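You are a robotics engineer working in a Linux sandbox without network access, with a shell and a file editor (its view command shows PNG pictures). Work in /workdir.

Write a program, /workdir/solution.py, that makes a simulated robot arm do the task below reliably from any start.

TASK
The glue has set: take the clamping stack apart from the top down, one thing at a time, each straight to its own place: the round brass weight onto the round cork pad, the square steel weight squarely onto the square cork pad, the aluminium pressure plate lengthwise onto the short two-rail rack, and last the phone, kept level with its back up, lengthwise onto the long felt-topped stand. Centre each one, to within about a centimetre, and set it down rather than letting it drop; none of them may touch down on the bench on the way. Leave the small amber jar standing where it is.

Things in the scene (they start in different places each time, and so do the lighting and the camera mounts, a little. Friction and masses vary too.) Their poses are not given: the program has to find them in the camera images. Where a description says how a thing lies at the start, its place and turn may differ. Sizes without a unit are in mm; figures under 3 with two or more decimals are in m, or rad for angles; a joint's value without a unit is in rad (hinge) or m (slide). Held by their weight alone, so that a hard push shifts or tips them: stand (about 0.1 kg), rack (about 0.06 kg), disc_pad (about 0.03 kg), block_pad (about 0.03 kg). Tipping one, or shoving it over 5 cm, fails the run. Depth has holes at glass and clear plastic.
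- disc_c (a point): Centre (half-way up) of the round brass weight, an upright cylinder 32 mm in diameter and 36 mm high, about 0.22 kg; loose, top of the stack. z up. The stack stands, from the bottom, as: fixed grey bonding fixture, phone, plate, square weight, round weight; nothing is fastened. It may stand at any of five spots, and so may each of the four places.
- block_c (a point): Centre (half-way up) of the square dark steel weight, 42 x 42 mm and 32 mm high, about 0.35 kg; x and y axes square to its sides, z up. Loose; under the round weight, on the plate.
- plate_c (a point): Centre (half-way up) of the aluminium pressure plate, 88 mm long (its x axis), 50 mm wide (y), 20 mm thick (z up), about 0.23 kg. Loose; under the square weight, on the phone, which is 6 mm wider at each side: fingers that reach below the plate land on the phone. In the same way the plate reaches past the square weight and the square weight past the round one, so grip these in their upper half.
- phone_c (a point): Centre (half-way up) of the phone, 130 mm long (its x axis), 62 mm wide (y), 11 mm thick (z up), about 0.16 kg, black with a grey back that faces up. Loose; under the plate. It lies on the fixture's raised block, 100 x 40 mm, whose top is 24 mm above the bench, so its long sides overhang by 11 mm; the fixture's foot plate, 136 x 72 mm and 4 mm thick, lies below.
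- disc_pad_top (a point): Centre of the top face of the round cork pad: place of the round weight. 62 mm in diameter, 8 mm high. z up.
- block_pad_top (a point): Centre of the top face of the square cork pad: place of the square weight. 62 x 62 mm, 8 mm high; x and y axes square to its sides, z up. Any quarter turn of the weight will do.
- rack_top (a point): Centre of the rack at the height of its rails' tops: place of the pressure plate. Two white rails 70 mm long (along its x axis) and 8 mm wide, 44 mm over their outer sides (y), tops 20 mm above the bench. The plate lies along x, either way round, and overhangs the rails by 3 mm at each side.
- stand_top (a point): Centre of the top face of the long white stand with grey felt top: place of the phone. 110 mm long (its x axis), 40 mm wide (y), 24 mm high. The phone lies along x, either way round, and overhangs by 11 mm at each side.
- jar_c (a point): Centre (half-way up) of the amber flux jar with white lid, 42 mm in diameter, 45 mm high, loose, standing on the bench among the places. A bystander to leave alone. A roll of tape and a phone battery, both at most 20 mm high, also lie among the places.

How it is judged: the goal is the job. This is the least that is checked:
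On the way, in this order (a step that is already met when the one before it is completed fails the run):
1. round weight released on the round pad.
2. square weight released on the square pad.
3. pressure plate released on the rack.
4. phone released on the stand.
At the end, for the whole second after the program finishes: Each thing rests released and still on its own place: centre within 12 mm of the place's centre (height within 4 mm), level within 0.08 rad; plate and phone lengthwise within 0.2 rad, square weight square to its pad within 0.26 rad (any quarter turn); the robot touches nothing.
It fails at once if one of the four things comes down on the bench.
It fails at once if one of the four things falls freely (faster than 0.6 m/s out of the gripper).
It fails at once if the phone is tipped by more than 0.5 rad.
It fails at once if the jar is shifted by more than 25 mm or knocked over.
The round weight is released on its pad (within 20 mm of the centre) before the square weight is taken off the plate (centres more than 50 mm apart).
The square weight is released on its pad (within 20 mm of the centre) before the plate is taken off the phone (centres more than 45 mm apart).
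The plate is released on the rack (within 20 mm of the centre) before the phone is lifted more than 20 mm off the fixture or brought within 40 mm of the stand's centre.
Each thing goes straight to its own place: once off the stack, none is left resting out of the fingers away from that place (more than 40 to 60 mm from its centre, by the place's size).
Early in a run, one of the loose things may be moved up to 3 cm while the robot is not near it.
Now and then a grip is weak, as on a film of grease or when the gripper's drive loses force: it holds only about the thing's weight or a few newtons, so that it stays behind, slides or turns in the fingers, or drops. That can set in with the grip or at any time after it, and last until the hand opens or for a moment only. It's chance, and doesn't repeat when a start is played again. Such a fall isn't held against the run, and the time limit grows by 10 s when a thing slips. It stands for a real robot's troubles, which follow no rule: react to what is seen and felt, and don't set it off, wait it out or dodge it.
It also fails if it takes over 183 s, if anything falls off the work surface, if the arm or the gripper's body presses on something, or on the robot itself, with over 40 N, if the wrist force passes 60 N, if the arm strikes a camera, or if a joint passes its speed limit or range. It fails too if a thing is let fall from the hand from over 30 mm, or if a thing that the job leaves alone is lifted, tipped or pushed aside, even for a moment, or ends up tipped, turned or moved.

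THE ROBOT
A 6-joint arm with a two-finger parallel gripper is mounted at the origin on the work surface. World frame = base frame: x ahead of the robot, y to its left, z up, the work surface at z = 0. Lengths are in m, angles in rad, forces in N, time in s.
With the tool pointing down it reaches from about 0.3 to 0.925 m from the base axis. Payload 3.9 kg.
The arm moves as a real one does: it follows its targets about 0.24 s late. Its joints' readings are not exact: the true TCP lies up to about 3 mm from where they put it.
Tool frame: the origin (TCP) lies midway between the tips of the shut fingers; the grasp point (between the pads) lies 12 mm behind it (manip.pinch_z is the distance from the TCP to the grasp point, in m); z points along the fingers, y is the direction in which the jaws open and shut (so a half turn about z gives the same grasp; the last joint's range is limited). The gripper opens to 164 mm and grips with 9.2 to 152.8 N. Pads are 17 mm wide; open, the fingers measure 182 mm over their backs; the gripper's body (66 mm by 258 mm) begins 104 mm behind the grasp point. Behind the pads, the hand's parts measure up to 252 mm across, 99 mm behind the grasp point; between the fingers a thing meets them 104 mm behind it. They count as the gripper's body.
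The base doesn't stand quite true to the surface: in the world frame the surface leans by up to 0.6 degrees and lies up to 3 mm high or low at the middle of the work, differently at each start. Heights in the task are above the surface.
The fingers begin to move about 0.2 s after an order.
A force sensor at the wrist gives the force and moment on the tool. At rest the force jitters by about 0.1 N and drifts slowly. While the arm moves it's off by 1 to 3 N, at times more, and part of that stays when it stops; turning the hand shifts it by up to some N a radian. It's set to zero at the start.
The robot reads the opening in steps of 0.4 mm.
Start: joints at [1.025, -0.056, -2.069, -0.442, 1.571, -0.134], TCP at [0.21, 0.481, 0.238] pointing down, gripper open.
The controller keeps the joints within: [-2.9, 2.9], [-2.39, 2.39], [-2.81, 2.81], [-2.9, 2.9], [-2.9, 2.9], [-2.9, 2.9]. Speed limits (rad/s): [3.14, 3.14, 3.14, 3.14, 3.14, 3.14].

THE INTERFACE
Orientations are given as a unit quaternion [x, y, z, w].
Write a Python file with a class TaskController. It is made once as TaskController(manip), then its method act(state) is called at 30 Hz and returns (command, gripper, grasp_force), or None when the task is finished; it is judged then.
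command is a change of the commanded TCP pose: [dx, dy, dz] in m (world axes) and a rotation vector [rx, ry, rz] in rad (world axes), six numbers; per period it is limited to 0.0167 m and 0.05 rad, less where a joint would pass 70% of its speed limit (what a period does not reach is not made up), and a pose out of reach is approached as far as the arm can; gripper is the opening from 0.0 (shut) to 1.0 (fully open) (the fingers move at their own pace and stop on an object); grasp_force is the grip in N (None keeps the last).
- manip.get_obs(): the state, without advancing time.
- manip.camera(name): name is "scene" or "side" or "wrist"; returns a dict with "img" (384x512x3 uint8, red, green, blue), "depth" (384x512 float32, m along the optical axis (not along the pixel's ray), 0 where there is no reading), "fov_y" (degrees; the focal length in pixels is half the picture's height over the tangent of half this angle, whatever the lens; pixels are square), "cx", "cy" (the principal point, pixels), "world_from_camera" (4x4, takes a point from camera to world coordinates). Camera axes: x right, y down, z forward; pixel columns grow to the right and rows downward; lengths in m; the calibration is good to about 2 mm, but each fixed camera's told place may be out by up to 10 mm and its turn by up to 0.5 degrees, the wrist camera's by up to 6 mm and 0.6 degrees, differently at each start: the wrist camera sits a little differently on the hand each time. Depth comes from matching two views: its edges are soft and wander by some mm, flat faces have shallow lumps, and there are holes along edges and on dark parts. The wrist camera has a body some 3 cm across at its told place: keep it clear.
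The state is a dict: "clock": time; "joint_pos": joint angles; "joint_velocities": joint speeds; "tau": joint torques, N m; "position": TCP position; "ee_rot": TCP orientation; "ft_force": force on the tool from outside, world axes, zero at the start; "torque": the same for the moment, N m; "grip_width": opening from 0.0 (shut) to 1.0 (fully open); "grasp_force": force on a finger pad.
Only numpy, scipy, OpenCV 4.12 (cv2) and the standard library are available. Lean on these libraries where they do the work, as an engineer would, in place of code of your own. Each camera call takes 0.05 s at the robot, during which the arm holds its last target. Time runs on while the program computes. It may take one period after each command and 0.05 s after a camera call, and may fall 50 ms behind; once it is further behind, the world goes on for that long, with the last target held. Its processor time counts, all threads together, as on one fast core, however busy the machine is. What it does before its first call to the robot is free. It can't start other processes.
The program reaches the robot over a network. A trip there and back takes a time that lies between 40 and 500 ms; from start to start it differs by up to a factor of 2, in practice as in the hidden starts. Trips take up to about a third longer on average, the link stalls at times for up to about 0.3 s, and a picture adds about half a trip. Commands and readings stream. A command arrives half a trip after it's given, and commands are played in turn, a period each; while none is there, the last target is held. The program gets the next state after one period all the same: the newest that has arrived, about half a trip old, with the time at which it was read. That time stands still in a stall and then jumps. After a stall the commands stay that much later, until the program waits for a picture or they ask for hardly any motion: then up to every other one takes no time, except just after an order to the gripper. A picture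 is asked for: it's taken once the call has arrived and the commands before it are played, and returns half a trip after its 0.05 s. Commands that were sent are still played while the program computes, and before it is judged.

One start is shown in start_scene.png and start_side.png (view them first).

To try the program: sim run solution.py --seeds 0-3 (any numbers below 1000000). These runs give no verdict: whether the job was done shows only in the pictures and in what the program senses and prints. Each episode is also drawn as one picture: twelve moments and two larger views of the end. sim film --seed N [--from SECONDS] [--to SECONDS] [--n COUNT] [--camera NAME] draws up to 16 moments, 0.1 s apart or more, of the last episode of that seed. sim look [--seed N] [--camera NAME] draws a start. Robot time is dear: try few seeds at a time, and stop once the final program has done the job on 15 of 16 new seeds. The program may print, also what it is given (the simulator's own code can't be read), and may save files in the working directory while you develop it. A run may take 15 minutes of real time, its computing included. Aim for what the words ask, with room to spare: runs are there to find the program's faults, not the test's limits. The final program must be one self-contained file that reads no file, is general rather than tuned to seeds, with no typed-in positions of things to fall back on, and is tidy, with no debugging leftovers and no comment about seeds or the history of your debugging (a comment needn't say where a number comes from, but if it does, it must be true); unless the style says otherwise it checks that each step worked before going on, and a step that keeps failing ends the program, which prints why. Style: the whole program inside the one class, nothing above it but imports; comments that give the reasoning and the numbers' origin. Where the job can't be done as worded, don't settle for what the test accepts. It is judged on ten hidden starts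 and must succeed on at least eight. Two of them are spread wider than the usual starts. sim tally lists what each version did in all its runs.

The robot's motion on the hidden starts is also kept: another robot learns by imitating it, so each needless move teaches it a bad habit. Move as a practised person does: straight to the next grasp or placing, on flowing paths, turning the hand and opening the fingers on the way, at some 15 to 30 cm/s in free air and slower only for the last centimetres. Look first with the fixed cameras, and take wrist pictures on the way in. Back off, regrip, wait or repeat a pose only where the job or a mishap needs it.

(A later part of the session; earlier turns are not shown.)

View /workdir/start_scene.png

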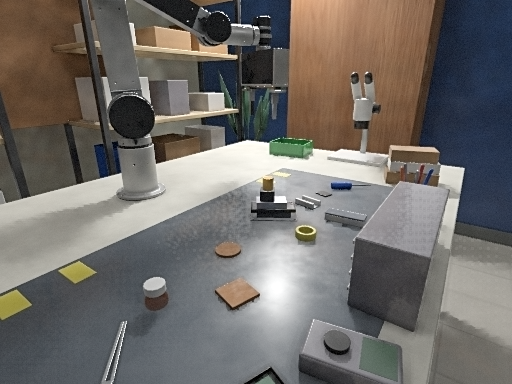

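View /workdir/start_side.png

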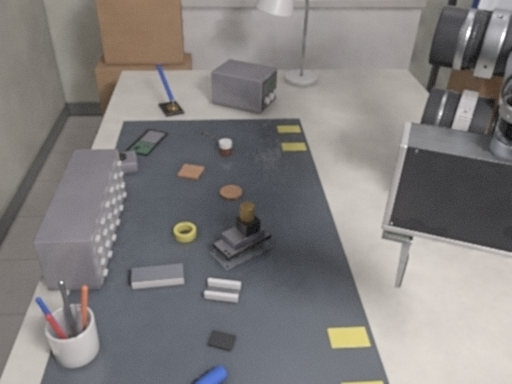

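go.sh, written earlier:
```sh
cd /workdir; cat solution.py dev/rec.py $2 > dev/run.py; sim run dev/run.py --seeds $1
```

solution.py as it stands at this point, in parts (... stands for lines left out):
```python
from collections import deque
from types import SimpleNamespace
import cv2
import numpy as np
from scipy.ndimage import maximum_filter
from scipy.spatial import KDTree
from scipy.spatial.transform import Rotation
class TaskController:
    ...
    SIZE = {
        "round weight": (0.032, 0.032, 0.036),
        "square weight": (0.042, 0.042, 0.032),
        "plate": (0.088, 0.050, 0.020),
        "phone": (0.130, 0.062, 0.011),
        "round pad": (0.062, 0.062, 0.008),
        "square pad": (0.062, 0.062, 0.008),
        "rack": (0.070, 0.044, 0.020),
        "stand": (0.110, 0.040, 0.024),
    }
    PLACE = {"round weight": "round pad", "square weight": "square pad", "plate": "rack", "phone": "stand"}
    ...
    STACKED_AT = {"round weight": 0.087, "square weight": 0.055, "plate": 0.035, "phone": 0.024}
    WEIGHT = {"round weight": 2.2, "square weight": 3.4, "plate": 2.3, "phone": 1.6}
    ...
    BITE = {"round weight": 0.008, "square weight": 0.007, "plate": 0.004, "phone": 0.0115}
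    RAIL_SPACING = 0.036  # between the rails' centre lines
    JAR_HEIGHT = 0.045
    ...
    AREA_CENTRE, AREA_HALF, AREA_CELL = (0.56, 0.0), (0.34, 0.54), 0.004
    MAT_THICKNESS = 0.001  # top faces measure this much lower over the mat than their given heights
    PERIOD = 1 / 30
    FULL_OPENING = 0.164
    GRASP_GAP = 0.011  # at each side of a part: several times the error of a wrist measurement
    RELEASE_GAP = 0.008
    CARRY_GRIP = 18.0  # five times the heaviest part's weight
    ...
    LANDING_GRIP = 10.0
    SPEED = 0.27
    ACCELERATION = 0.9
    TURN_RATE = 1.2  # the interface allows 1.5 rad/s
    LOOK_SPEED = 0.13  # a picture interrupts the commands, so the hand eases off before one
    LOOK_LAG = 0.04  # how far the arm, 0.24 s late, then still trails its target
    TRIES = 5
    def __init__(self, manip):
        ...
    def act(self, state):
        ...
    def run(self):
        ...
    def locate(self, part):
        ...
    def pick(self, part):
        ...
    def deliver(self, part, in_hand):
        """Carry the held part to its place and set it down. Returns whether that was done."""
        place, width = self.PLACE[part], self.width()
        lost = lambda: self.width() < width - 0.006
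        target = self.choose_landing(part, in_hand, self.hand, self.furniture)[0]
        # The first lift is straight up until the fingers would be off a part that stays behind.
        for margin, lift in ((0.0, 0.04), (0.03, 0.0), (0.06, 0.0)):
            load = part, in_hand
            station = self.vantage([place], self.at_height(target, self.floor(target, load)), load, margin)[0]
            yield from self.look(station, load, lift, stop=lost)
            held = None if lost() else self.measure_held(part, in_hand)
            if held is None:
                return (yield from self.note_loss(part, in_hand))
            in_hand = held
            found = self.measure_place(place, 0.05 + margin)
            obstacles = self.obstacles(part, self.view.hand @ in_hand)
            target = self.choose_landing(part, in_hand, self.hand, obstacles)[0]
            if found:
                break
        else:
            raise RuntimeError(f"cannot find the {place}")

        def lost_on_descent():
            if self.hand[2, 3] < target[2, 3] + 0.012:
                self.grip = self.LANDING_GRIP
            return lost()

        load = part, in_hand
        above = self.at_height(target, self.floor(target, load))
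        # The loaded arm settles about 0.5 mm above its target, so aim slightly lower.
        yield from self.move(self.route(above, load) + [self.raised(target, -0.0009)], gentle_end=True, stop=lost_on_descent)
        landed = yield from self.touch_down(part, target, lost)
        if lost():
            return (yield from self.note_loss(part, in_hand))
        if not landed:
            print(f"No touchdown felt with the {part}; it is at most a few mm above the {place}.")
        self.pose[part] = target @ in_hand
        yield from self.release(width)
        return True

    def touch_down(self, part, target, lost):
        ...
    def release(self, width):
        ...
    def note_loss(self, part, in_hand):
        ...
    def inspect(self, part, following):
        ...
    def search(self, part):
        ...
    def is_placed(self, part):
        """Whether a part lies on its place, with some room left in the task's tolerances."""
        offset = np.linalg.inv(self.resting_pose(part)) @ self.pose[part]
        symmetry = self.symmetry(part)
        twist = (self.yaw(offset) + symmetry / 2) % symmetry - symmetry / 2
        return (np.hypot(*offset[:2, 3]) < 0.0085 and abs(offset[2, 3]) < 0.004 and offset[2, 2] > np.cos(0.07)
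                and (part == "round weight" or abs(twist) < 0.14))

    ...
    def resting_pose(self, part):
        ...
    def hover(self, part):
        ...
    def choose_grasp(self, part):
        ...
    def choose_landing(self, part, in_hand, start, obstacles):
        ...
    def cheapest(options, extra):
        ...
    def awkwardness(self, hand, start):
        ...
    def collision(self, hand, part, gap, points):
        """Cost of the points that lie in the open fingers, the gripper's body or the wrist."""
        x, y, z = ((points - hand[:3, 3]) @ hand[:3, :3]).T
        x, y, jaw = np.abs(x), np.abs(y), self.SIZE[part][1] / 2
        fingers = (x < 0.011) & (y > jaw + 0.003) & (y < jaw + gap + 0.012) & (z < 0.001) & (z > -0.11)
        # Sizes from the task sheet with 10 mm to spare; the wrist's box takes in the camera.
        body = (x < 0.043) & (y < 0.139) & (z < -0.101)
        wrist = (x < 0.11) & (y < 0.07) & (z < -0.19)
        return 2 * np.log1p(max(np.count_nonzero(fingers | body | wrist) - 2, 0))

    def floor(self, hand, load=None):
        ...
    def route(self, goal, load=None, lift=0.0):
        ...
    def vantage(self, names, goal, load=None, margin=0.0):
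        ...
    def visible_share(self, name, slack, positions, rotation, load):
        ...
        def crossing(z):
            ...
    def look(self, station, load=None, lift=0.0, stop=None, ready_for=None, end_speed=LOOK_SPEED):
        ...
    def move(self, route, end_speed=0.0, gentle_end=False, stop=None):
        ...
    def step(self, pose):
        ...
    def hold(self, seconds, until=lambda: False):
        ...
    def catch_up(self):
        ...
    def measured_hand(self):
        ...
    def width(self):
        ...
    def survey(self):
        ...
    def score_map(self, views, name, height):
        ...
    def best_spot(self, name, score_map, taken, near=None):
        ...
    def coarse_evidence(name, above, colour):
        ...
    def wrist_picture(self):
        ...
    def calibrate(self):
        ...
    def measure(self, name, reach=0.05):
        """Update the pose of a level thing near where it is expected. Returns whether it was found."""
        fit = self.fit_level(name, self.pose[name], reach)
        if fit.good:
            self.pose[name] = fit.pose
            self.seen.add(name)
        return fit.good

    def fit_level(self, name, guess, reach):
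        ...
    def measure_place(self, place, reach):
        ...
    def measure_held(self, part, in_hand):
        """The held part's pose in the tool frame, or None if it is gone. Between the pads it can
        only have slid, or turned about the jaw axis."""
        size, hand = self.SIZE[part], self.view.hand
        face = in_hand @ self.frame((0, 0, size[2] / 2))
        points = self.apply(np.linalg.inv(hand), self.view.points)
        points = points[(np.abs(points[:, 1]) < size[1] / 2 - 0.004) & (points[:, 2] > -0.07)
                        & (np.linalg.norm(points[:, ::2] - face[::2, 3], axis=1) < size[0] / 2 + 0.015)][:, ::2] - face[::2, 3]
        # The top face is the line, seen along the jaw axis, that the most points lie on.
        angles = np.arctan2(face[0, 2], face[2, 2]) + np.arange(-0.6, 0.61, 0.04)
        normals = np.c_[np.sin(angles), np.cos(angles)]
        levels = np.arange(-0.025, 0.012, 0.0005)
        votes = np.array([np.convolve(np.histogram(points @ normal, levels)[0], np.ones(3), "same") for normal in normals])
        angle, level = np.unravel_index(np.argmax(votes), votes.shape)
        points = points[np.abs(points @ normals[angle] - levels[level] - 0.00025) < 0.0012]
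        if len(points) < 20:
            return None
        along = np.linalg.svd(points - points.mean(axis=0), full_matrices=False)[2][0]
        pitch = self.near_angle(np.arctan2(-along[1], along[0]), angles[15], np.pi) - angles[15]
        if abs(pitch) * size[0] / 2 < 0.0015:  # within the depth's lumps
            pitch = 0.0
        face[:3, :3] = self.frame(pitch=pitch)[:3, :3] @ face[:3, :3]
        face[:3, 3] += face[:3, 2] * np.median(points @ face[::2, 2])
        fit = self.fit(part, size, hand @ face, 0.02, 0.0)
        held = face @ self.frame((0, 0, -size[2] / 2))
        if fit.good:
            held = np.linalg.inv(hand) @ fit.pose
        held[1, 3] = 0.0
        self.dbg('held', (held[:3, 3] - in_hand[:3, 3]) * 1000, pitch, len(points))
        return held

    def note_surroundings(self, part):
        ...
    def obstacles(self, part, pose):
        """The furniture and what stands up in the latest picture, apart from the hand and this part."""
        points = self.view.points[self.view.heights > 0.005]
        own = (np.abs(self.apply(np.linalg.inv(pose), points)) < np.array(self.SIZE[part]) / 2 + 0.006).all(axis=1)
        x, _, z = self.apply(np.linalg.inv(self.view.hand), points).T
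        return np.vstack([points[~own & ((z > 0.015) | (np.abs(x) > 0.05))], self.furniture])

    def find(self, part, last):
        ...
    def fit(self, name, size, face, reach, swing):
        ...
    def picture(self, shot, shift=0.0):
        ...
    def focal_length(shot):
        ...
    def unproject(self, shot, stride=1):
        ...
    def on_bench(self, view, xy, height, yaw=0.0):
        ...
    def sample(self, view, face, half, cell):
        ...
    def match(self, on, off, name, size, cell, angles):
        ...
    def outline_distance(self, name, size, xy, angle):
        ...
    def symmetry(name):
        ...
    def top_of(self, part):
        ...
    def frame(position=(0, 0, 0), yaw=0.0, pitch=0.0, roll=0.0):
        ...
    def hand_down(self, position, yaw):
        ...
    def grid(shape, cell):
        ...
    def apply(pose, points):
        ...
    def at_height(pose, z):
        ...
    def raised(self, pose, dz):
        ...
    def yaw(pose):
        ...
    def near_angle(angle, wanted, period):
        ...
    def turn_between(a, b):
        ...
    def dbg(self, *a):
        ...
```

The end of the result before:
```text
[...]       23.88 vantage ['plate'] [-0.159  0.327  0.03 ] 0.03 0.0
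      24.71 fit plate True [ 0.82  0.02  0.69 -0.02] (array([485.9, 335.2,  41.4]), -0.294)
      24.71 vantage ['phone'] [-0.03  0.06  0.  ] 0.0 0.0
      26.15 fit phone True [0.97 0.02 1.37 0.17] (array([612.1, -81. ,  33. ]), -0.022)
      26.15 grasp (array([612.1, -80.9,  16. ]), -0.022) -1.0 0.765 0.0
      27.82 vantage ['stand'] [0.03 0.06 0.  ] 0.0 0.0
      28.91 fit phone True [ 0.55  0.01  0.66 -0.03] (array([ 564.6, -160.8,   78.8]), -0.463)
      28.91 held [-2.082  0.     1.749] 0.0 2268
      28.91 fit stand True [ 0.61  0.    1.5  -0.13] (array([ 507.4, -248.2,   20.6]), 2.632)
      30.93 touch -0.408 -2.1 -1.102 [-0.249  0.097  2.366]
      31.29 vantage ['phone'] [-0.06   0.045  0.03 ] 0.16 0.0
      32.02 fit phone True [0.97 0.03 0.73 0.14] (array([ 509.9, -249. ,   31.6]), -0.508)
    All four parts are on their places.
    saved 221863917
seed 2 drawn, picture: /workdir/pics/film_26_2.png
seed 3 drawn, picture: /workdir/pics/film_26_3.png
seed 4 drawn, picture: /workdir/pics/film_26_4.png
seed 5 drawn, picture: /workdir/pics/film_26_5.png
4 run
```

```bash
cd /workdir; python3 - <<'E'
s=open('solution.py').read()
def rep(a,b):
    global s
    assert s.count(a)==1,(s.count(a),a)
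    s=s.replace(a,b)
rep("self.raised(target, -0.0009)","self.raised(target, -0.0013)")
rep("# The loaded arm settles about 0.5 mm above its target, so aim slightly lower.","# Contact comes about 1 mm below the computed pose, mostly as the arm settles above its target.")
rep('''(part == "round weight" or abs(twist) < 0.14))''','''(part == "round weight" or abs(twist) < (0.19 if part == "square weight" else 0.14)))''')
rep('''        if fit.good:
            held = np.linalg.inv(hand) @ fit.pose
''','''        # Only one end shows, which is good to 2 or 3 mm: less than that is no sign of a slide.
        if fit.good and np.linalg.norm(fit.pose[:3, 3] - (hand @ held)[:3, 3]) > 0.003:
            held = np.linalg.inv(hand) @ fit.pose
''')
rep("np.array(self.SIZE[part]) / 2 + 0.006).all","np.array(self.SIZE[part]) / 2 + 0.008).all")
rep("(y > jaw + 0.003)","(y > jaw + 0.006)")
open('solution.py','w').write(s)
E
cat > dev/drop.py <<'E'

_B2=TaskController
class TaskController(_B2):
    """Opens the fingers a little once per part during the carry."""
    def __init__(s,m):
        super().__init__(m); s.n=0; s.done=set(); s.left=0; s.rng=None
    def act(s,st):
        r=super().act(st)
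        if r is None: return r
        if s.rng is None: s.rng=np.random.default_rng(int(abs(s.stack[0])*1e3)); s.when=s.rng.integers(8,50)
        w=round(st['grip_width']*16.4)
        if s.opening==0 and st['grasp_force']>8 and s.left==0 and w not in s.done:
            s.n+=1
            if s.n>=s.when: s.done.add(w); s.left=7; s.n=0; s.w=st['grip_width']; s.when=s.rng.integers(8,50); print('  DROP',st['clock'],st['position'].round(3))
        if s.left: s.left-=1; return r[0],s.w+0.015,r[2]
        return r
E
sh dev/go.sh 6-9 dev/drop.py > dev/out.txt; grep -vE "vantage|^ +0.0 " dev/out.txt | cut -c1-150
```

```text
seed 6: stopped at 14.25 s: the arm or the gripper's body pressed on something with over 40 N (14.25 s, 0.37 s of it while the program computed)
  peaks (forces smoothed over 0.04 s; joint_speed as a share of its limit): {'wrist_N': 15.51, 'joint_speed': 0.63}
  printed:
      4.01 fit round weight True [ 0.96  0.04  2.02 -0.78] (array([ 708.1, -105.9,  123.9]), -0.131)
      4.01 fit square weight True [ 0.24  0.03  1.25 -0.31] (array([ 708. , -107.4,   87.9]), -0.036)
      4.01 grasp (array([ 707.8, -105.8,   97.9]), -0.131) -1.0 0.075 0.0
      DROP 6.4083 [ 0.706 -0.105  0.113]
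    The round weight slipped out of the fingers.
      7.65 fit round weight True [ 0.86  0.14  1.1  -0.43] (array([619.1, -40.9,  32.6]), 0.0)
      7.65 fit square side True [ 0.98  0.01  1.03 -0.73] (array([618.7, -40.9,  33.1]), -1.514)
      7.65 found round weight (array([618.5, -40.9,  17.1]), -0.332) 0.004
      8.48 fit round weight False [ 0.83  0.18  1.25 -0.3 ] (array([620.2, -40.8,  32.5]), 0.0)
      8.48 fit square side True [ 0.95  0.05  1.19 -0.72] (array([620.6, -40.6,  33. ]), 1.457)
      8.48 found round weight (array([620.4, -40.6,  17. ]), 2.838) 0.002
    The round weight is not on the round pad yet.
      8.48 grasp (array([619.7, -45.9,  11.7]), 1.469) -0.709 8.026 0.0
seed 7: ran (55.11 s, 0.67 s of it while the program computed)
  peaks (forces smoothed over 0.04 s; joint_speed as a share of its limit): {'wrist_N': 11.86, 'joint_speed': 0.69}
  printed:
      2.18 fit round weight True [ 0.95  0.05  2.17 -0.03] (array([379.6, 274.4, 125.3]), 0.635)
      2.18 fit square weight True [0.34 0.01 1.17 0.26] (array([379. , 276.6,  89.3]), 1.11)
      2.18 grasp (array([379.7, 274.4,  99.3]), 0.635) -1.0 0.631 0.0
      DROP 4.875 [0.428 0.202 0.126]
    The round weight slipped out of the fingers.
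      6.62 fit round weight True [ 0.86  0.14  0.71 -0.06] (array([534.6,  30.2,  30.8]), 0.0)
      6.62 fit square side True [ 0.97  0.03  1.02 -0.8 ] (array([534.4,  29.5,  31.7]), -1.075)
      6.62 found round weight (array([534.4,  29.6,  15.7]), 2.249) -0.004
    The round weight is not on the round pad yet.
      6.62 grasp (array([531.6,  34.6,  10.1]), -1.076) -0.704 15.524 8.439
      11.37 fit round weight True [1.   0.08 1.03 0.09] (array([621.6, -93.5, 130.4]), -0.329)
      11.37 held [-1.285  0.     1.285] 0.0 332
      11.37 fit round pad True [ 0.98  0.01  0.7  -0.1 ] (array([ 671.6, -161.8,    6.1]), -0.0)
      11.37 fit square pad True [ 0.85  0.09  0.48 -0.17] (array([ 671.4, -160.8,    6.1]), -0.494)
      11.37 fit round pad True [ 0.98  0.01  0.7  -0.1 ] (array([ 671.6, -161.8,    6.1]), -0.0)
      13.79 touch -0.442 -2.2 -1.715 [-1.476 -0.379  2.152]
      16.09 fit round pad True [0.5  0.   0.27 0.06] (array([ 671.8, -162.7,    6.5]), -0.0)
      16.09 fit round weight True [0.98 0.03 0.96 0.12] (array([ 674.2, -162.2,   42.5]), -0.29)
      18.12 fit square weight True [0.98 0.01 0.34 0.2 ] (array([378.4, 273.3,  88. ]), 1.179)
      18.12 fit plate True [0.36 0.   0.71 0.24] (array([378.6, 273.9,  56. ]), -0.289)
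      18.12 grasp (array([378.5, 273.3,  65. ]), 1.179) -1.0 1.696 0.0
      DROP 20.3333 [0.377 0.272 0.08 ]
    The square weight slipped out of the fingers.
      21.96 fit square weight True [ 0.62  0.12  1.25 -0.01] (array([415.4, 251. ,  36.6]), 1.273)
      21.96 fit square side False [0.77 0.15 2.63 0.02] (array([420.3, 249.5,  36.6]), -0.29)
      21.96 fit square weight True [ 0.97  0.02  0.36 -0.06] (array([411.9, 166.5,  33. ]), -0.615)
      21.96 fit square side True [0.99 0.03 0.33 0.01] (array([411.9, 166.7,  33. ]), 0.936)
      21.96 fit square weight True [0.27 0.05 1.25 0.11] (array([334.1, 275.5,  36.5]), -0.236)
      21.96 fit square side True [0.34 0.06 1.9  0.16] (array([332.8, 270.8,  36.5]), 1.277)
      21.96 found square weight (array([411.8, 166.5,  17. ]), -0.615) 1.0
    The square weight is not on the square pad yet.
      21.96 grasp (array([411.8, 166.5,  10. ]), 0.956) -1.0 2.056 0.0
      25.82 fit square weight True [0.8  0.02 1.6  0.05] (array([494.6, -72.8,  96.6]), -0.95)
      25.82 held [-0.    -0.     1.163] 0.0 638
      25.82 fit square pad True [ 0.64  0.    0.11 -0.08] (array([ 538. , -192.4,    6.9]), 0.558)
      27.92 touch -1.083 -2.7 -2.962 [-1.333e+00 -1.000e-03  2.384e+00]
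      29.56 fit square pad True [0.23 0.   0.02 0.21] (array([ 536.1, -193.8,    6.1]), 0.532)
      29.56 fit square weight True [ 0.98  0.02  0.97 -0.  ] (array([ 540.4, -192.3,   38.1]), -1.049)
      31.47 fit plate True [0.78 0.   1.29 0.14] (array([377.8, 275.3,  56.7]), -0.298)
      31.47 fit phone True [0.2  0.   1.   0.57] (array([376.4, 274.5,  36.7]), -0.309)
      31.47 grasp (array([377.8, 275.4,  42.7]), -0.298) -1.0 0.962 0.0
      DROP 34.3333 [0.49  0.187 0.078]
      34.56 fit plate True [ 0.7   0.01  0.88 -0.  ] (array([569. , 126.7,  83.7]), -0.208)
      34.56 held [-0.     0.     4.688] 0.0 1389
      34.56 fit rack True [ 0.99  0.    1.29 -0.18] (array([649.5,  43.4,  20. ]), 2.913)
      35.25 touch 42.781 23.492 -0.088 [ 0.145 -0.068 -0.049]
    The plate slipped out of the fingers.
      36.22 fit plate True [ 0.95  0.03  1.01 -0.05] (array([585.7,  93.1,  20.5]), -0.152)
      36.22 found plate (array([585.7,  93.2,  10.5]), -0.152) 1.0
    The plate is not on the rack yet.
      36.22 grasp (array([585.6,  93.2,   6.5]), -0.152) -1.0 0.803 0.0
      38.78 fit plate True [ 0.67  0.01  0.45 -0.05] (array([589.2,  90.7,  68.6]), -0.18)
      38.78 held [ 0.    -0.     0.862] 0.0 1354
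      38.78 fit rack True [ 0.96  0.01  2.47 -0.25] (array([648.6,  39. ,  19.9]), 3.068)
      40.34 touch 0.144 -1.3 -1.995 [-1.245 -0.866  2.868]
      41.47 fit plate True [0.99 0.01 0.45 0.07] (array([649.3,  39.6,  40. ]), -0.039)
      43.12 fit phone True [0.96 0.02 0.81 0.44] (array([377.3, 274.5,  36.7]), -0.323)
      43.12 grasp (array([377.3, 274.6,  19.7]), -0.323) -1.0 1.709 0.0
      DROP 45.2333 [0.378 0.275 0.02 ]
    The phone slipped out of the fingers.
      46.83 fit phone True [ 0.97  0.03  0.57 -0.07] (array([377.5, 267. ,  36.8]), -0.314)
      46.83 fit phone True [ 0.52  0.05  1.   -0.05] (array([451.3, -27.2,  24.9]), 0.383)
      46.83 found phone (array([377.4, 267. ,  31.3]), -0.314) 1.0
    The phone is not on the stand yet.
      46.83 grasp (array([377.4, 267. ,  19.8]), -0.314) -1.0 2.471 0.0
      50.75 fit phone True [ 0.59  0.01  0.29 -0.07] (array([412.7,  90. ,  82.1]), 0.306)
      50.75 held [0.    0.    0.913] 0.0 2444
      50.75 fit stand True [ 0.86  0.    0.39 -0.14] (array([455.5, -15.4,  24.2]), 0.386)
      52.36 touch -0.323 -1.5 -1.82 [-1.746 -0.273  2.969]
      53.42 fit phone True [0.97 0.03 1.01 0.36] (array([455.6, -15.6,  34.4]), 0.394)
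    All four parts are on their places.
    saved 221941003
seed 8: ran (51.52 s, 1.25 s of it while the program computed)
  peaks (forces smoothed over 0.04 s; joint_speed as a share of its limit): {'wrist_N': 52.56, 'joint_speed': 0.38}
  printed:
      4.03 fit round weight True [0.98 0.02 1.41 0.62] (array([648.7, -98.2, 119.9]), -0.184)
      4.03 fit rack True [ 0.99  0.01  1.06 -0.53] (array([655.9,  57.1,  15.7]), 2.878)
      4.03 fit square weight True [0.26 0.02 1.3  0.48] (array([649. , -98.5,  83.9]), 0.29)
      4.03 grasp (array([648.6, -98.4,  93.9]), -0.184) -1.0 0.26 0.0
      6.85 fit round weight True [0.93 0.07 1.16 0.05] (array([559.4,   0.7, 125. ]), -0.184)
      6.85 held [-0.    -0.     0.535] 0.0 316
      6.85 fit round pad True [ 0.98  0.01  0.07 -0.17] (array([564.2,  60.3,   4.8]), 0.0)
      6.85 fit square pad True [ 0.82  0.11  1.71 -0.24] (array([563.5,  59.8,   4.8]), -0.167)
      6.85 fit round pad True [ 0.98  0.01  0.07 -0.17] (array([564.2,  60.3,   4.8]), 0.0)
      DROP 6.85 [ 0.579 -0.021  0.107]
      7.74 touch 36.63 3.599 0.243 [1.189 1.971 0.473]
    The round weight slipped out of the fingers.
      11.47 fit round weight True [ 0.91  0.09  1.35 -0.06] (array([453.6, -22.3,  32.6]), 0.0)
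      11.47 fit square side True [ 0.83  0.16  2.33 -0.47] (array([453.8, -21.9,  33. ]), -1.262)
      11.47 found round weight (array([453.5, -22.4,  14.6]), 0.0) 1.0
      13.2 fit round weight True [ 0.94  0.05  1.75 -0.18] (array([455.1, -20.9,  34.5]), 0.0)
      13.2 fit square side False [ 0.82  0.19  2.66 -0.45] (array([455.3, -21.1,  34.9]), -0.004)
      13.2 found round weight (array([454.9, -21. ,  16.5]), 0.0) 1.0
    The round weight is not on the round pad yet.
      13.2 fit square pad True [1. 0. 0. 0.] (array([ 410. , -158.4,    7.5]), 0.158)
      13.2 grasp (array([454.9, -21.1,   8.5]), -0.049) -1.0 0.163 0.0
      15.73 fit round weight True [0.97 0.06 1.2  0.07] (array([485.3,   2. ,  90. ]), -0.0)
      15.73 held [-0.     0.     1.128] 0.0 334
      15.73 fit round pad True [ 0.99  0.    0.06 -0.14] (array([565.2,  59.6,   4.9]), 0.0)
      17.29 touch 0.319 -1.3 -1.585 [-2.77   0.511  5.386]
      18.8 fit round pad True [ 0.34  0.01  0.17 -0.1 ] (array([565.1,  59.6,   4.6]), 0.0)
      18.8 fit round weight True [0.94 0.01 0.86 0.06] (array([566.7,  57.4,  40.6]), -0.0)
      18.8 fit square weight True [0.99 0.01 1.57 0.46] (array([649.1, -96.5,  84.3]), 0.328)
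      18.8 fit plate True [0.44 0.   0.79 0.32] (array([654. , -92.4,  52.2]), 0.41)
      18.8 grasp (array([648.9, -96.7,  61.3]), 0.328) -1.0 0.952 0.0
      DROP 21.4167 [ 0.591 -0.101  0.097]
    The square weight slipped out of the fingers.
      22.88 fit square weight True [ 0.96  0.03  0.47 -0.08] (array([ 476.8, -131.5,   30.5]), 0.255)
      22.88 fit square side True [ 0.98  0.05  0.76 -0.02] (array([ 476.6, -131.5,   30.5]), -1.352)
      22.88 found square weight (array([ 476.7, -131.6,   14.5]), 0.255) 1.0
    The square weight is not on the square pad yet.
      22.88 grasp (array([ 476.6, -131.7,    7.5]), 0.255) -1.0 1.36 0.0
      25.79 fit square weight True [0.84 0.02 1.47 0.05] (array([ 425.4, -122.1,   98.8]), 0.197)
      25.79 held [-0.   -0.    1.18] 0.0 634
      25.79 fit square pad True [ 0.35  0.    0.56 -0.01] (array([ 410.2, -158.9,    6.8]), 0.167)
      27.52 touch -0.194 -1.5 -2.067 [-1.357  1.489  3.46 ]
      28.64 fit square pad True [0.28 0.01 0.02 0.13] (array([ 409.7, -158.4,    6.5]), 0.173)
      28.64 fit square weight True [0.98 0.01 1.28 0.16] (array([ 412.1, -159.4,   38.5]), 0.193)
      29.74 fit plate True [0.99 0.   0.17 0.33] (array([654. , -93.2,  51.6]), 0.411)
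      29.74 fit phone True [0.25 0.01 0.78 0.68] (array([656.2, -93.1,  31.5]), 0.394)
      29.74 grasp (array([653.9, -93.3,  37.6]), 0.411) -1.0 1.354 0.0
      32.46 fit plate True [ 0.69  0.01  0.36 -0.04] (array([656.3, -29.4,  85.3]), -0.112)
      32.46 held [-0.     0.     0.409] 0.0 1366
      32.46 fit rack True [ 0.95  0.01  1.66 -0.23] (array([657.1,  57.7,  16. ]), 2.864)
      DROP 32.8833 [ 0.657 -0.005  0.07 ]
      33.55 touch 14.007 -1.3 -0.12 [0.172 1.441 1.292]
    The plate slipped out of the fingers.
      34.48 fit plate True [1.   0.17 1.39 0.07] (array([673. , -85. ,  32.9]), 0.44)
      34.48 fit plate False [ 0.41  0.56  5.82 -0.41] (array([667.4,  62. ,  47.5]), -0.084)
      34.48 fit plate True [0.2  0.03 1.76 0.31] (array([662. ,  43.8,  16.2]), -0.263)
      34.48 found plate (array([673. , -85.1,  22.9]), 0.44) 1.0
      35.62 fit plate True [1.   0.14 1.51 0.06] (array([672. , -86.2,  32.1]), 0.364)
      35.62 fit plate False [ 0.4   0.57  4.93 -0.55] (array([667.5,  59.4,  48.1]), -0.015)
      35.62 fit plate True [0.28 0.03 2.11 0.33] (array([661. ,  42.2,  15.4]), -0.237)
      35.62 fit plate False [0.03 0.16 1.52 0.04] (array([688.2, 194.4,  13.7]), 0.336)
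      35.62 found plate (array([672. , -86.3,  22.1]), 0.364) 1.0
    The plate is not on the rack yet.
      35.62 grasp (array([671.9, -86.3,  18.1]), 0.364) -1.0 1.775 0.0
    No firm grip on the plate: 62 mm, 19 N.
      39.02 fit plate True [0.99 0.15 1.22 0.02] (array([672.8, -86.5,  32. ]), 0.434)
      39.02 fit plate False [ 0.36  0.63  9.63 -0.78] (array([665.4,  53.6,  51. ]), -0.253)
      39.02 fit plate True [0.28 0.03 1.14 0.34] (array([661.7,  42.4,  17.3]), -0.254)
      39.02 fit plate False [ 0.14  0.22  1.55 -0.25] (array([673.5, 152.3,  14. ]), 0.687)
      39.02 found plate (array([672.7, -86.6,  22. ]), 0.434) 1.0
    The plate is not on the rack yet.
      39.02 grasp (array([672.7, -86.6,  18. ]), 0.434) -1.0 1.966 0.0
    No firm grip on the plate: 62 mm, 20 N.
      42.79 fit plate False [ 0.05  0.    3.14 -0.13] (array([ 822.8, -286. ,   35.2]), -1.414)
      42.79 fit plate True [1.   0.13 1.03 0.01] (array([673.7, -87.4,  31.9]), 0.365)
      42.79 fit plate False [ 0.28  0.54 12.52 -0.7 ] (array([640.5,  59. ,  51.9]), 0.208)
      42.79 fit plate True [0.26 0.03 2.08 0.31] (array([661.7,  42.6,  15.4]), -0.261)
      42.79 found plate (array([673.6, -87.5,  21.9]), 0.365) 1.0
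    The plate is not on the rack yet.
      42.79 grasp (array([673.6, -87.5,  17.9]), 0.365) -1.0 1.781 0.0
    No firm grip on the plate: 62 mm, 18 N.
      46.3 fit plate False [ 0.05  0.    3.32 -0.16] (array([ 822.4, -285.9,   33.5]), -1.423)
      46.3 fit plate True [1.   0.15 0.99 0.04] (array([674.5, -88.5,  31.9]), 0.361)
      46.3 fit plate False [ 0.26  0.49 10.14 -0.65] (array([637.6,  57.7,  52.9]), 0.24)
      46.3 fit plate True [0.27 0.03 1.64 0.28] (array([661.7,  42.2,  15.5]), -0.238)
      46.3 fit plate False [ 0.14  0.21  1.41 -0.22] (array([672.7, 152.7,  13.8]), 0.766)
      46.3 found plate (array([674.5, -88.6,  21.9]), 0.361) 1.0
    The plate is not on the rack yet.
      46.3 grasp (array([674.4, -88.6,  17.9]), 0.361) -1.0 1.773 0.0
    No firm grip on the plate: 62 mm, 18 N.
      49.73 fit plate False [ 0.06  0.    2.83 -0.08] (array([ 822.1, -286.3,   35.9]), -1.417)
      49.73 fit plate True [1.   0.13 0.63 0.03] (array([675.2, -89.5,  32. ]), 0.361)
      49.73 fit plate False [ 0.4   0.56  7.39 -0.53] (array([664.4,  53. ,  51.6]), -0.33)
      49.73 fit plate True [0.26 0.03 0.74 0.31] (array([661.6,  42.5,  15.5]), -0.247)
      49.73 fit plate False [ 0.13  0.21  1.58 -0.25] (array([672.9, 152.1,  14.1]), 0.684)
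      49.73 found plate (array([675.2, -89.6,  22. ]), 0.361) 1.0
    The plate is not on the rack yet.
    Giving up: the plate is not on its place after 5 tries
    saved 221940887
seed 9: ran (52.53 s, 1.07 s of it while the program computed)
  peaks (forces smoothed over 0.04 s; joint_speed as a share of its limit): {'wrist_N': 20.09, 'joint_speed': 0.36}
  printed:
      3.08 fit round weight True [ 0.95  0.05  1.93 -0.34] (array([556.8, 241.7, 120.7]), 0.423)
      3.08 fit square weight True [0.38 0.02 0.57 0.02] (array([557.2, 243.7,  84.7]), 0.585)
      3.08 grasp (array([556.8, 241.6,  94.7]), 0.423) -1.0 0.125 0.0
      5.78 fit round weight True [ 0.96  0.06  1.82 -0.02] (array([609.2, 225.4, 132.9]), 0.423)
      5.78 held [0.    0.    8.782] 0.0 321
      5.78 fit round pad True [ 1.    0.    0.22 -0.17] (array([682.9, 190.9,   4.1]), -0.0)
      5.78 fit square pad True [ 0.85  0.15  1.09 -0.25] (array([682.9, 190.8,   4.1]), 0.56)
      5.78 fit round pad True [ 1.    0.    0.22 -0.17] (array([682.9, 190.9,   4.1]), -0.0)
      DROP 6.7333 [0.661 0.204 0.082]
      7.44 touch 2.194 -1.3 -1.592 [-3.003  0.433  5.962]
      8.71 fit round pad True [ 0.54  0.01  0.45 -0.23] (array([681.9, 190.8,   3.7]), -0.0)
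      8.71 fit round weight True [ 0.91  0.08  1.36 -0.22] (array([680.7, 190.2,  39.7]), 0.423)
      9.32 fit square weight True [ 0.36  0.01  1.62 -0.07] (array([557.2, 242.4,  83.2]), 0.517)
      9.32 fit plate True [0.33 0.01 1.41 0.05] (array([559.7, 243.9,  51.2]), 0.471)
      9.32 grasp (array([557.2, 242.3,  60.2]), 0.517) -1.0 0.737 0.0
      DROP 12.0333 [0.567 0.211 0.093]
    The square weight slipped out of the fingers.
      13.93 fit square weight True [ 0.96  0.03  0.66 -0.16] (array([636.3,  72.9,  28.7]), -1.168)
      13.93 fit square side True [ 0.98  0.05  0.99 -0.  ] (array([635.7,  72.7,  28.7]), 0.387)
      13.93 fit square weight True [ 0.69  0.04  1.75 -0.09] (array([543.3, 225.6,  50.8]), 0.597)
      13.93 fit square side True [ 0.85  0.08  1.55 -0.05] (array([545.8, 222.2,  50.8]), -1.077)
      13.93 fit square weight True [ 0.37  0.06  1.96 -0.05] (array([536.9, 213. ,  33.9]), -1.013)
      13.93 fit square side True [ 0.47  0.08  2.58 -0.07] (array([539.4, 209.1,  33. ]), -1.057)
      13.93 found square weight (array([636.2,  72.8,  12.7]), -1.168) 1.0
    The square weight is not on the square pad yet.
      13.93 fit square pad True [ 0.99  0.    0.05 -0.12] (array([652.3, -98.6,   5.9]), 0.257)
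      13.93 grasp (array([636.2,  72.8,   5.7]), 0.403) -1.0 0.991 0.0
      17.19 fit square weight True [0.79 0.02 1.67 0.05] (array([645.5,   7.8,  88.8]), -1.263)
      17.19 held [-0.    -0.     2.055] 0.0 628
      17.19 fit square pad True [ 0.76  0.    0.12 -0.13] (array([652.7, -98.8,   4.9]), 0.282)
      19.54 touch -0.768 -3.0 -3.874 [-2.018 -0.183  1.93 ]
      20.84 fit square pad True [ 0.22  0.    0.09 -0.02] (array([ 650.7, -100.1,    4.9]), 0.26)
      20.84 fit square weight True [ 0.87  0.01  1.41 -0.08] (array([653.7, -97.8,  36.9]), -1.332)
      22.07 fit plate True [ 1.    0.    1.22 -0.22] (array([559.5, 241.9,  51.3]), 0.488)
      22.07 fit phone True [0.28 0.   0.18 0.4 ] (array([555.4, 239.6,  31.3]), 0.551)
      22.07 grasp (array([559.5, 241.8,  37.3]), 0.488) -1.0 1.53 0.0
      DROP 25.0083 [0.537 0.19  0.074]
    The plate slipped out of the fingers.
      27.1 fit plate True [1.   0.19 2.53 0.01] (array([542.1, 230.2,  32.7]), 0.541)
      27.1 fit plate True [ 0.98  0.02  0.21 -0.08] (array([504.5, 124.9,  18.2]), -0.22)
      27.1 fit plate False [ 0.08  0.18  2.58 -0.41] (array([416.7, -84. ,  19.3]), 0.988)
      27.1 found plate (array([504.5, 124.8,   8.2]), -0.22) 1.0
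    The plate is not on the rack yet.
      27.1 grasp (array([504.5, 124.8,   4.2]), -0.22) -1.0 1.506 0.0
      30.39 fit plate True [ 0.7   0.01  1.23 -0.02] (array([482.1,  69.2,  78.8]), -0.472)
      30.39 held [ 0.    -0.     2.259] 0.0 1419
      30.39 fit rack True [ 1.    0.    1.28 -0.46] (array([451.8, -40.1,  19.3]), 2.671)
      32.75 touch -0.96 -3.0 -2.205 [-1.695 -0.19   1.875]
      34.62 fit plate True [ 0.99  0.01  0.78 -0.08] (array([453.9, -37.9,  39.2]), -0.47)
      36.06 fit phone True [0.98 0.02 1.43 0.22] (array([556.7, 241.2,  31.8]), 0.547)
      36.06 grasp (array([556.7, 241.1,  14.8]), 0.547) -1.0 0.811 0.0
      DROP 38.1333 [0.557 0.242 0.016]
    The phone slipped out of the fingers.
      39.69 fit phone True [ 0.97  0.02  1.85 -0.05] (array([552.7, 237.2,  32.4]), 0.605)
      39.69 fit phone False [ 0.25  0.36  2.29 -0.57] (array([676.6,  -7.6,   4.6]), -1.136)
      39.69 found phone (array([552.7, 237.2,  26.9]), 0.605) 1.0
    The phone is not on the stand yet.
      39.69 grasp (array([552.7, 237.1,  15.4]), 0.605) -1.0 1.186 0.0
    The phone slipped out of the fingers.
      43.29 fit phone False [ 0.07  0.03  3.76 -0.31] (array([608.2, 473.4,  19.5]), 0.449)
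      43.29 fit phone True [ 0.96  0.03  1.54 -0.06] (array([552.4, 235.4,  32.3]), 0.611)
      43.29 fit phone False [ 0.19  0.05  2.56 -0.4 ] (array([696.7,  18.2,   4.2]), -0.055)
      43.29 found phone (array([552.4, 235.4,  26.8]), 0.611) 1.0
    The phone is not on the stand yet.
      43.29 grasp (array([552.4, 235.4,  15.3]), 0.611) -1.0 1.125 0.0
      47.32 fit phone True [0.6  0.01 0.71 0.04] (array([443.1, -85.2,  77.3]), 0.407)
      47.32 held [0.    0.    2.116] 0.0 2444
      47.32 fit stand True [ 0.68  0.    1.72 -0.16] (array([ 476.4, -185.5,   23.3]), 0.463)
      49.52 touch -0.68 -2.5 -1.884 [-1.422  0.222  1.054]
      50.69 fit phone True [0.97 0.03 0.64 0.26] (array([ 477.1, -185.1,   34.1]), 0.446)
    All four parts are on their places.
    saved 221940901
seed 6 drawn, picture: /workdir/pics/film_30_6.png
seed 7 drawn, picture: /workdir/pics/film_30_7.png
seed 8 drawn, picture: /workdir/pics/film_30_8.png
seed 9 drawn, picture: /workdir/pics/film_30_9.png
4 run
```

```bash
cd /workdir; sim film --seed 6 --from 8.5 --to 14.25 --n 12 --camera side; sim film --seed 8 --from 32.5 --to 36 --n 8 --camera wrist; sim film --seed 7 --from 7 --to 16 --n 12
```

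```text
picture: /workdir/pics/part_0_6.png
picture: /workdir/pics/part_1_8.png
picture: /workdir/pics/part_2_7.png
```

View /workdir/pics/part_0_6.png

View /workdir/pics/part_1_8.png

View /workdir/pics/part_2_7.png

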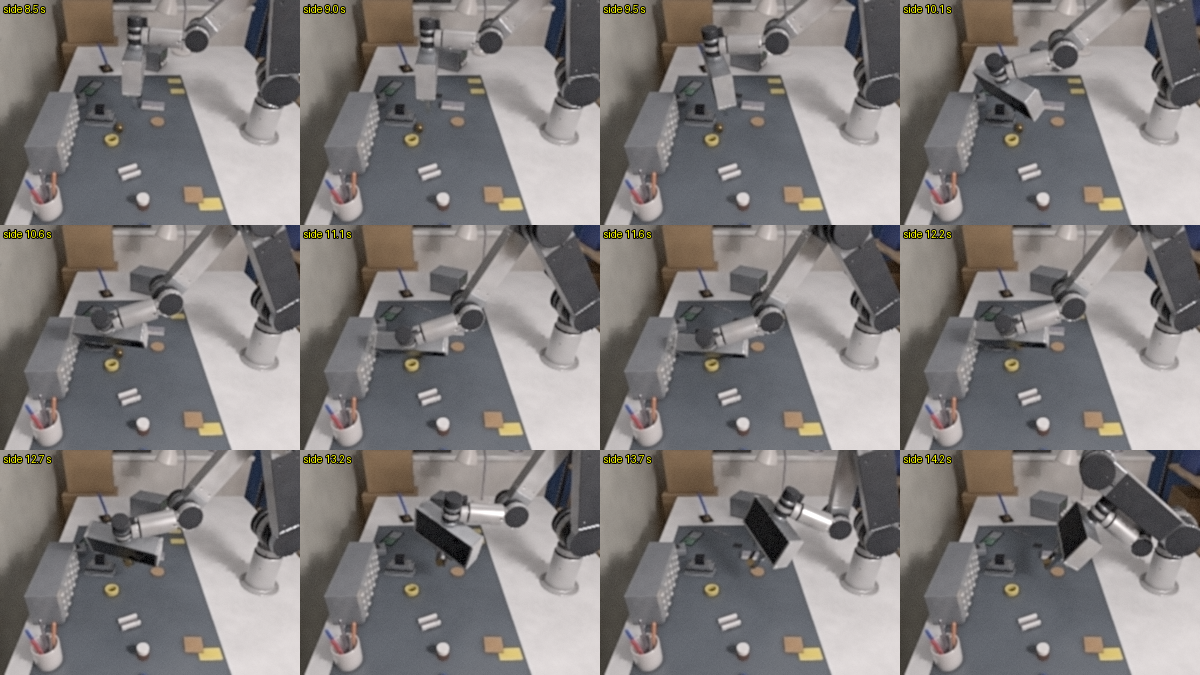

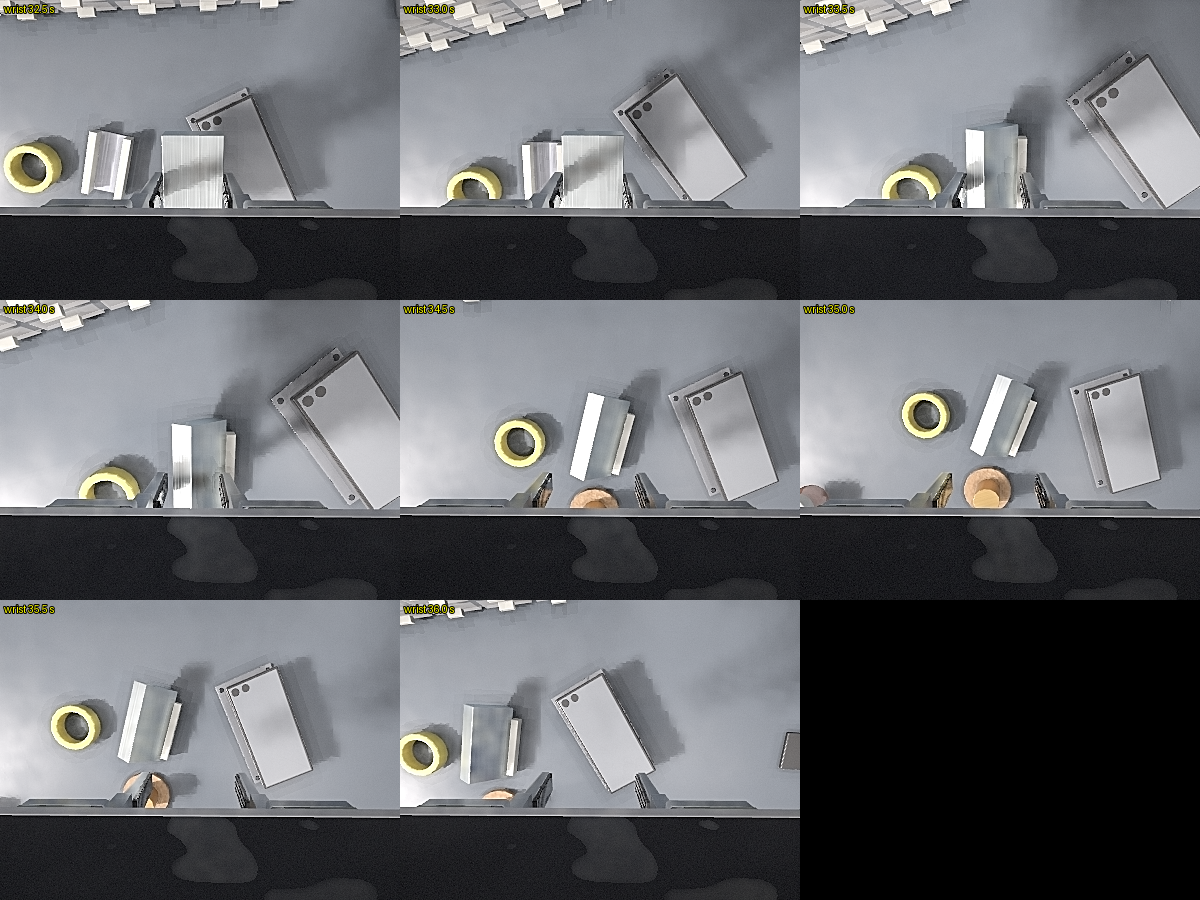

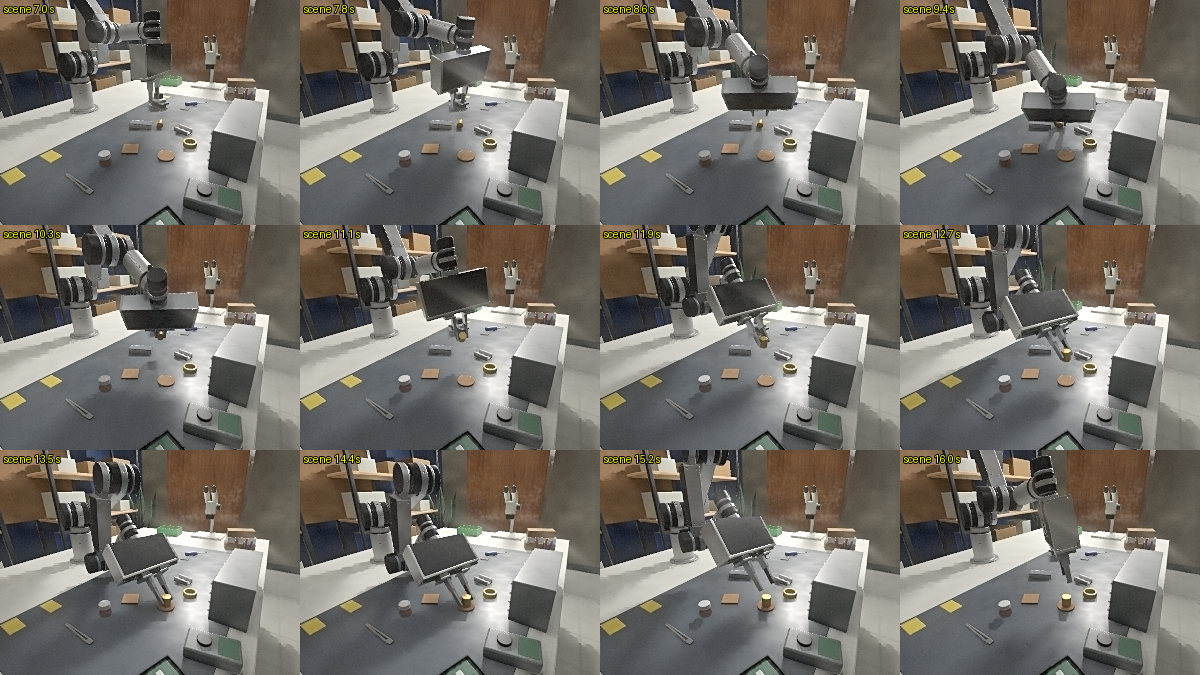

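```bash
cd /workdir; cat > dev/kin.py <<'E'
import pickle,glob,numpy as np
from scipy.spatial.transform import Rotation as R
S=[l[0] for f in glob.glob('data/r_*.pkl') for l in pickle.load(open(f,'rb'))[0][::5]]
q=np.array([s['joint_pos'] for s in S]);P=np.array([s['position'] for s in S]);Z=R.from_quat([s['ee_rot'] for s in S]).as_matrix()[:,:,2]
er=np.c_[np.cos(q[:,0]),np.sin(q[:,0]),0*q[:,0]];et=np.c_[-er[:,1],er[:,0],er[:,2]];ez=np.tile([0,0,1.],(len(q),1))
u=lambda a:er*np.sin(a)[:,None]+ez*np.cos(a)[:,None]
a2=q[:,1];a3=a2-q[:,2];a4=a3+q[:,3]
B=[ez,er,et,u(a2),u(a3),u(a4),u(a3+np.pi/2),Z]
A=np.stack([b.ravel() for b in B],1);co,*_=np.linalg.lstsq(A,P.ravel(),rcond=None);print(co.round(4),np.abs(A@co-P.ravel()).max(),np.abs((u(a4)*Z).sum(1)).max(),q.min(0).round(2),q.max(0).round(2))
E
python3 dev/kin.py
```

```text
[0.2735 0.     0.0702 0.423  0.3556 0.2227 0.     0.3053] 9.43689570931383e-16 5.551115123125783e-16 [-0.68 -0.45 -2.64 -2.56  1.56 -1.43] [ 1.02  1.2  -1.77 -0.07  2.06  1.13]
```

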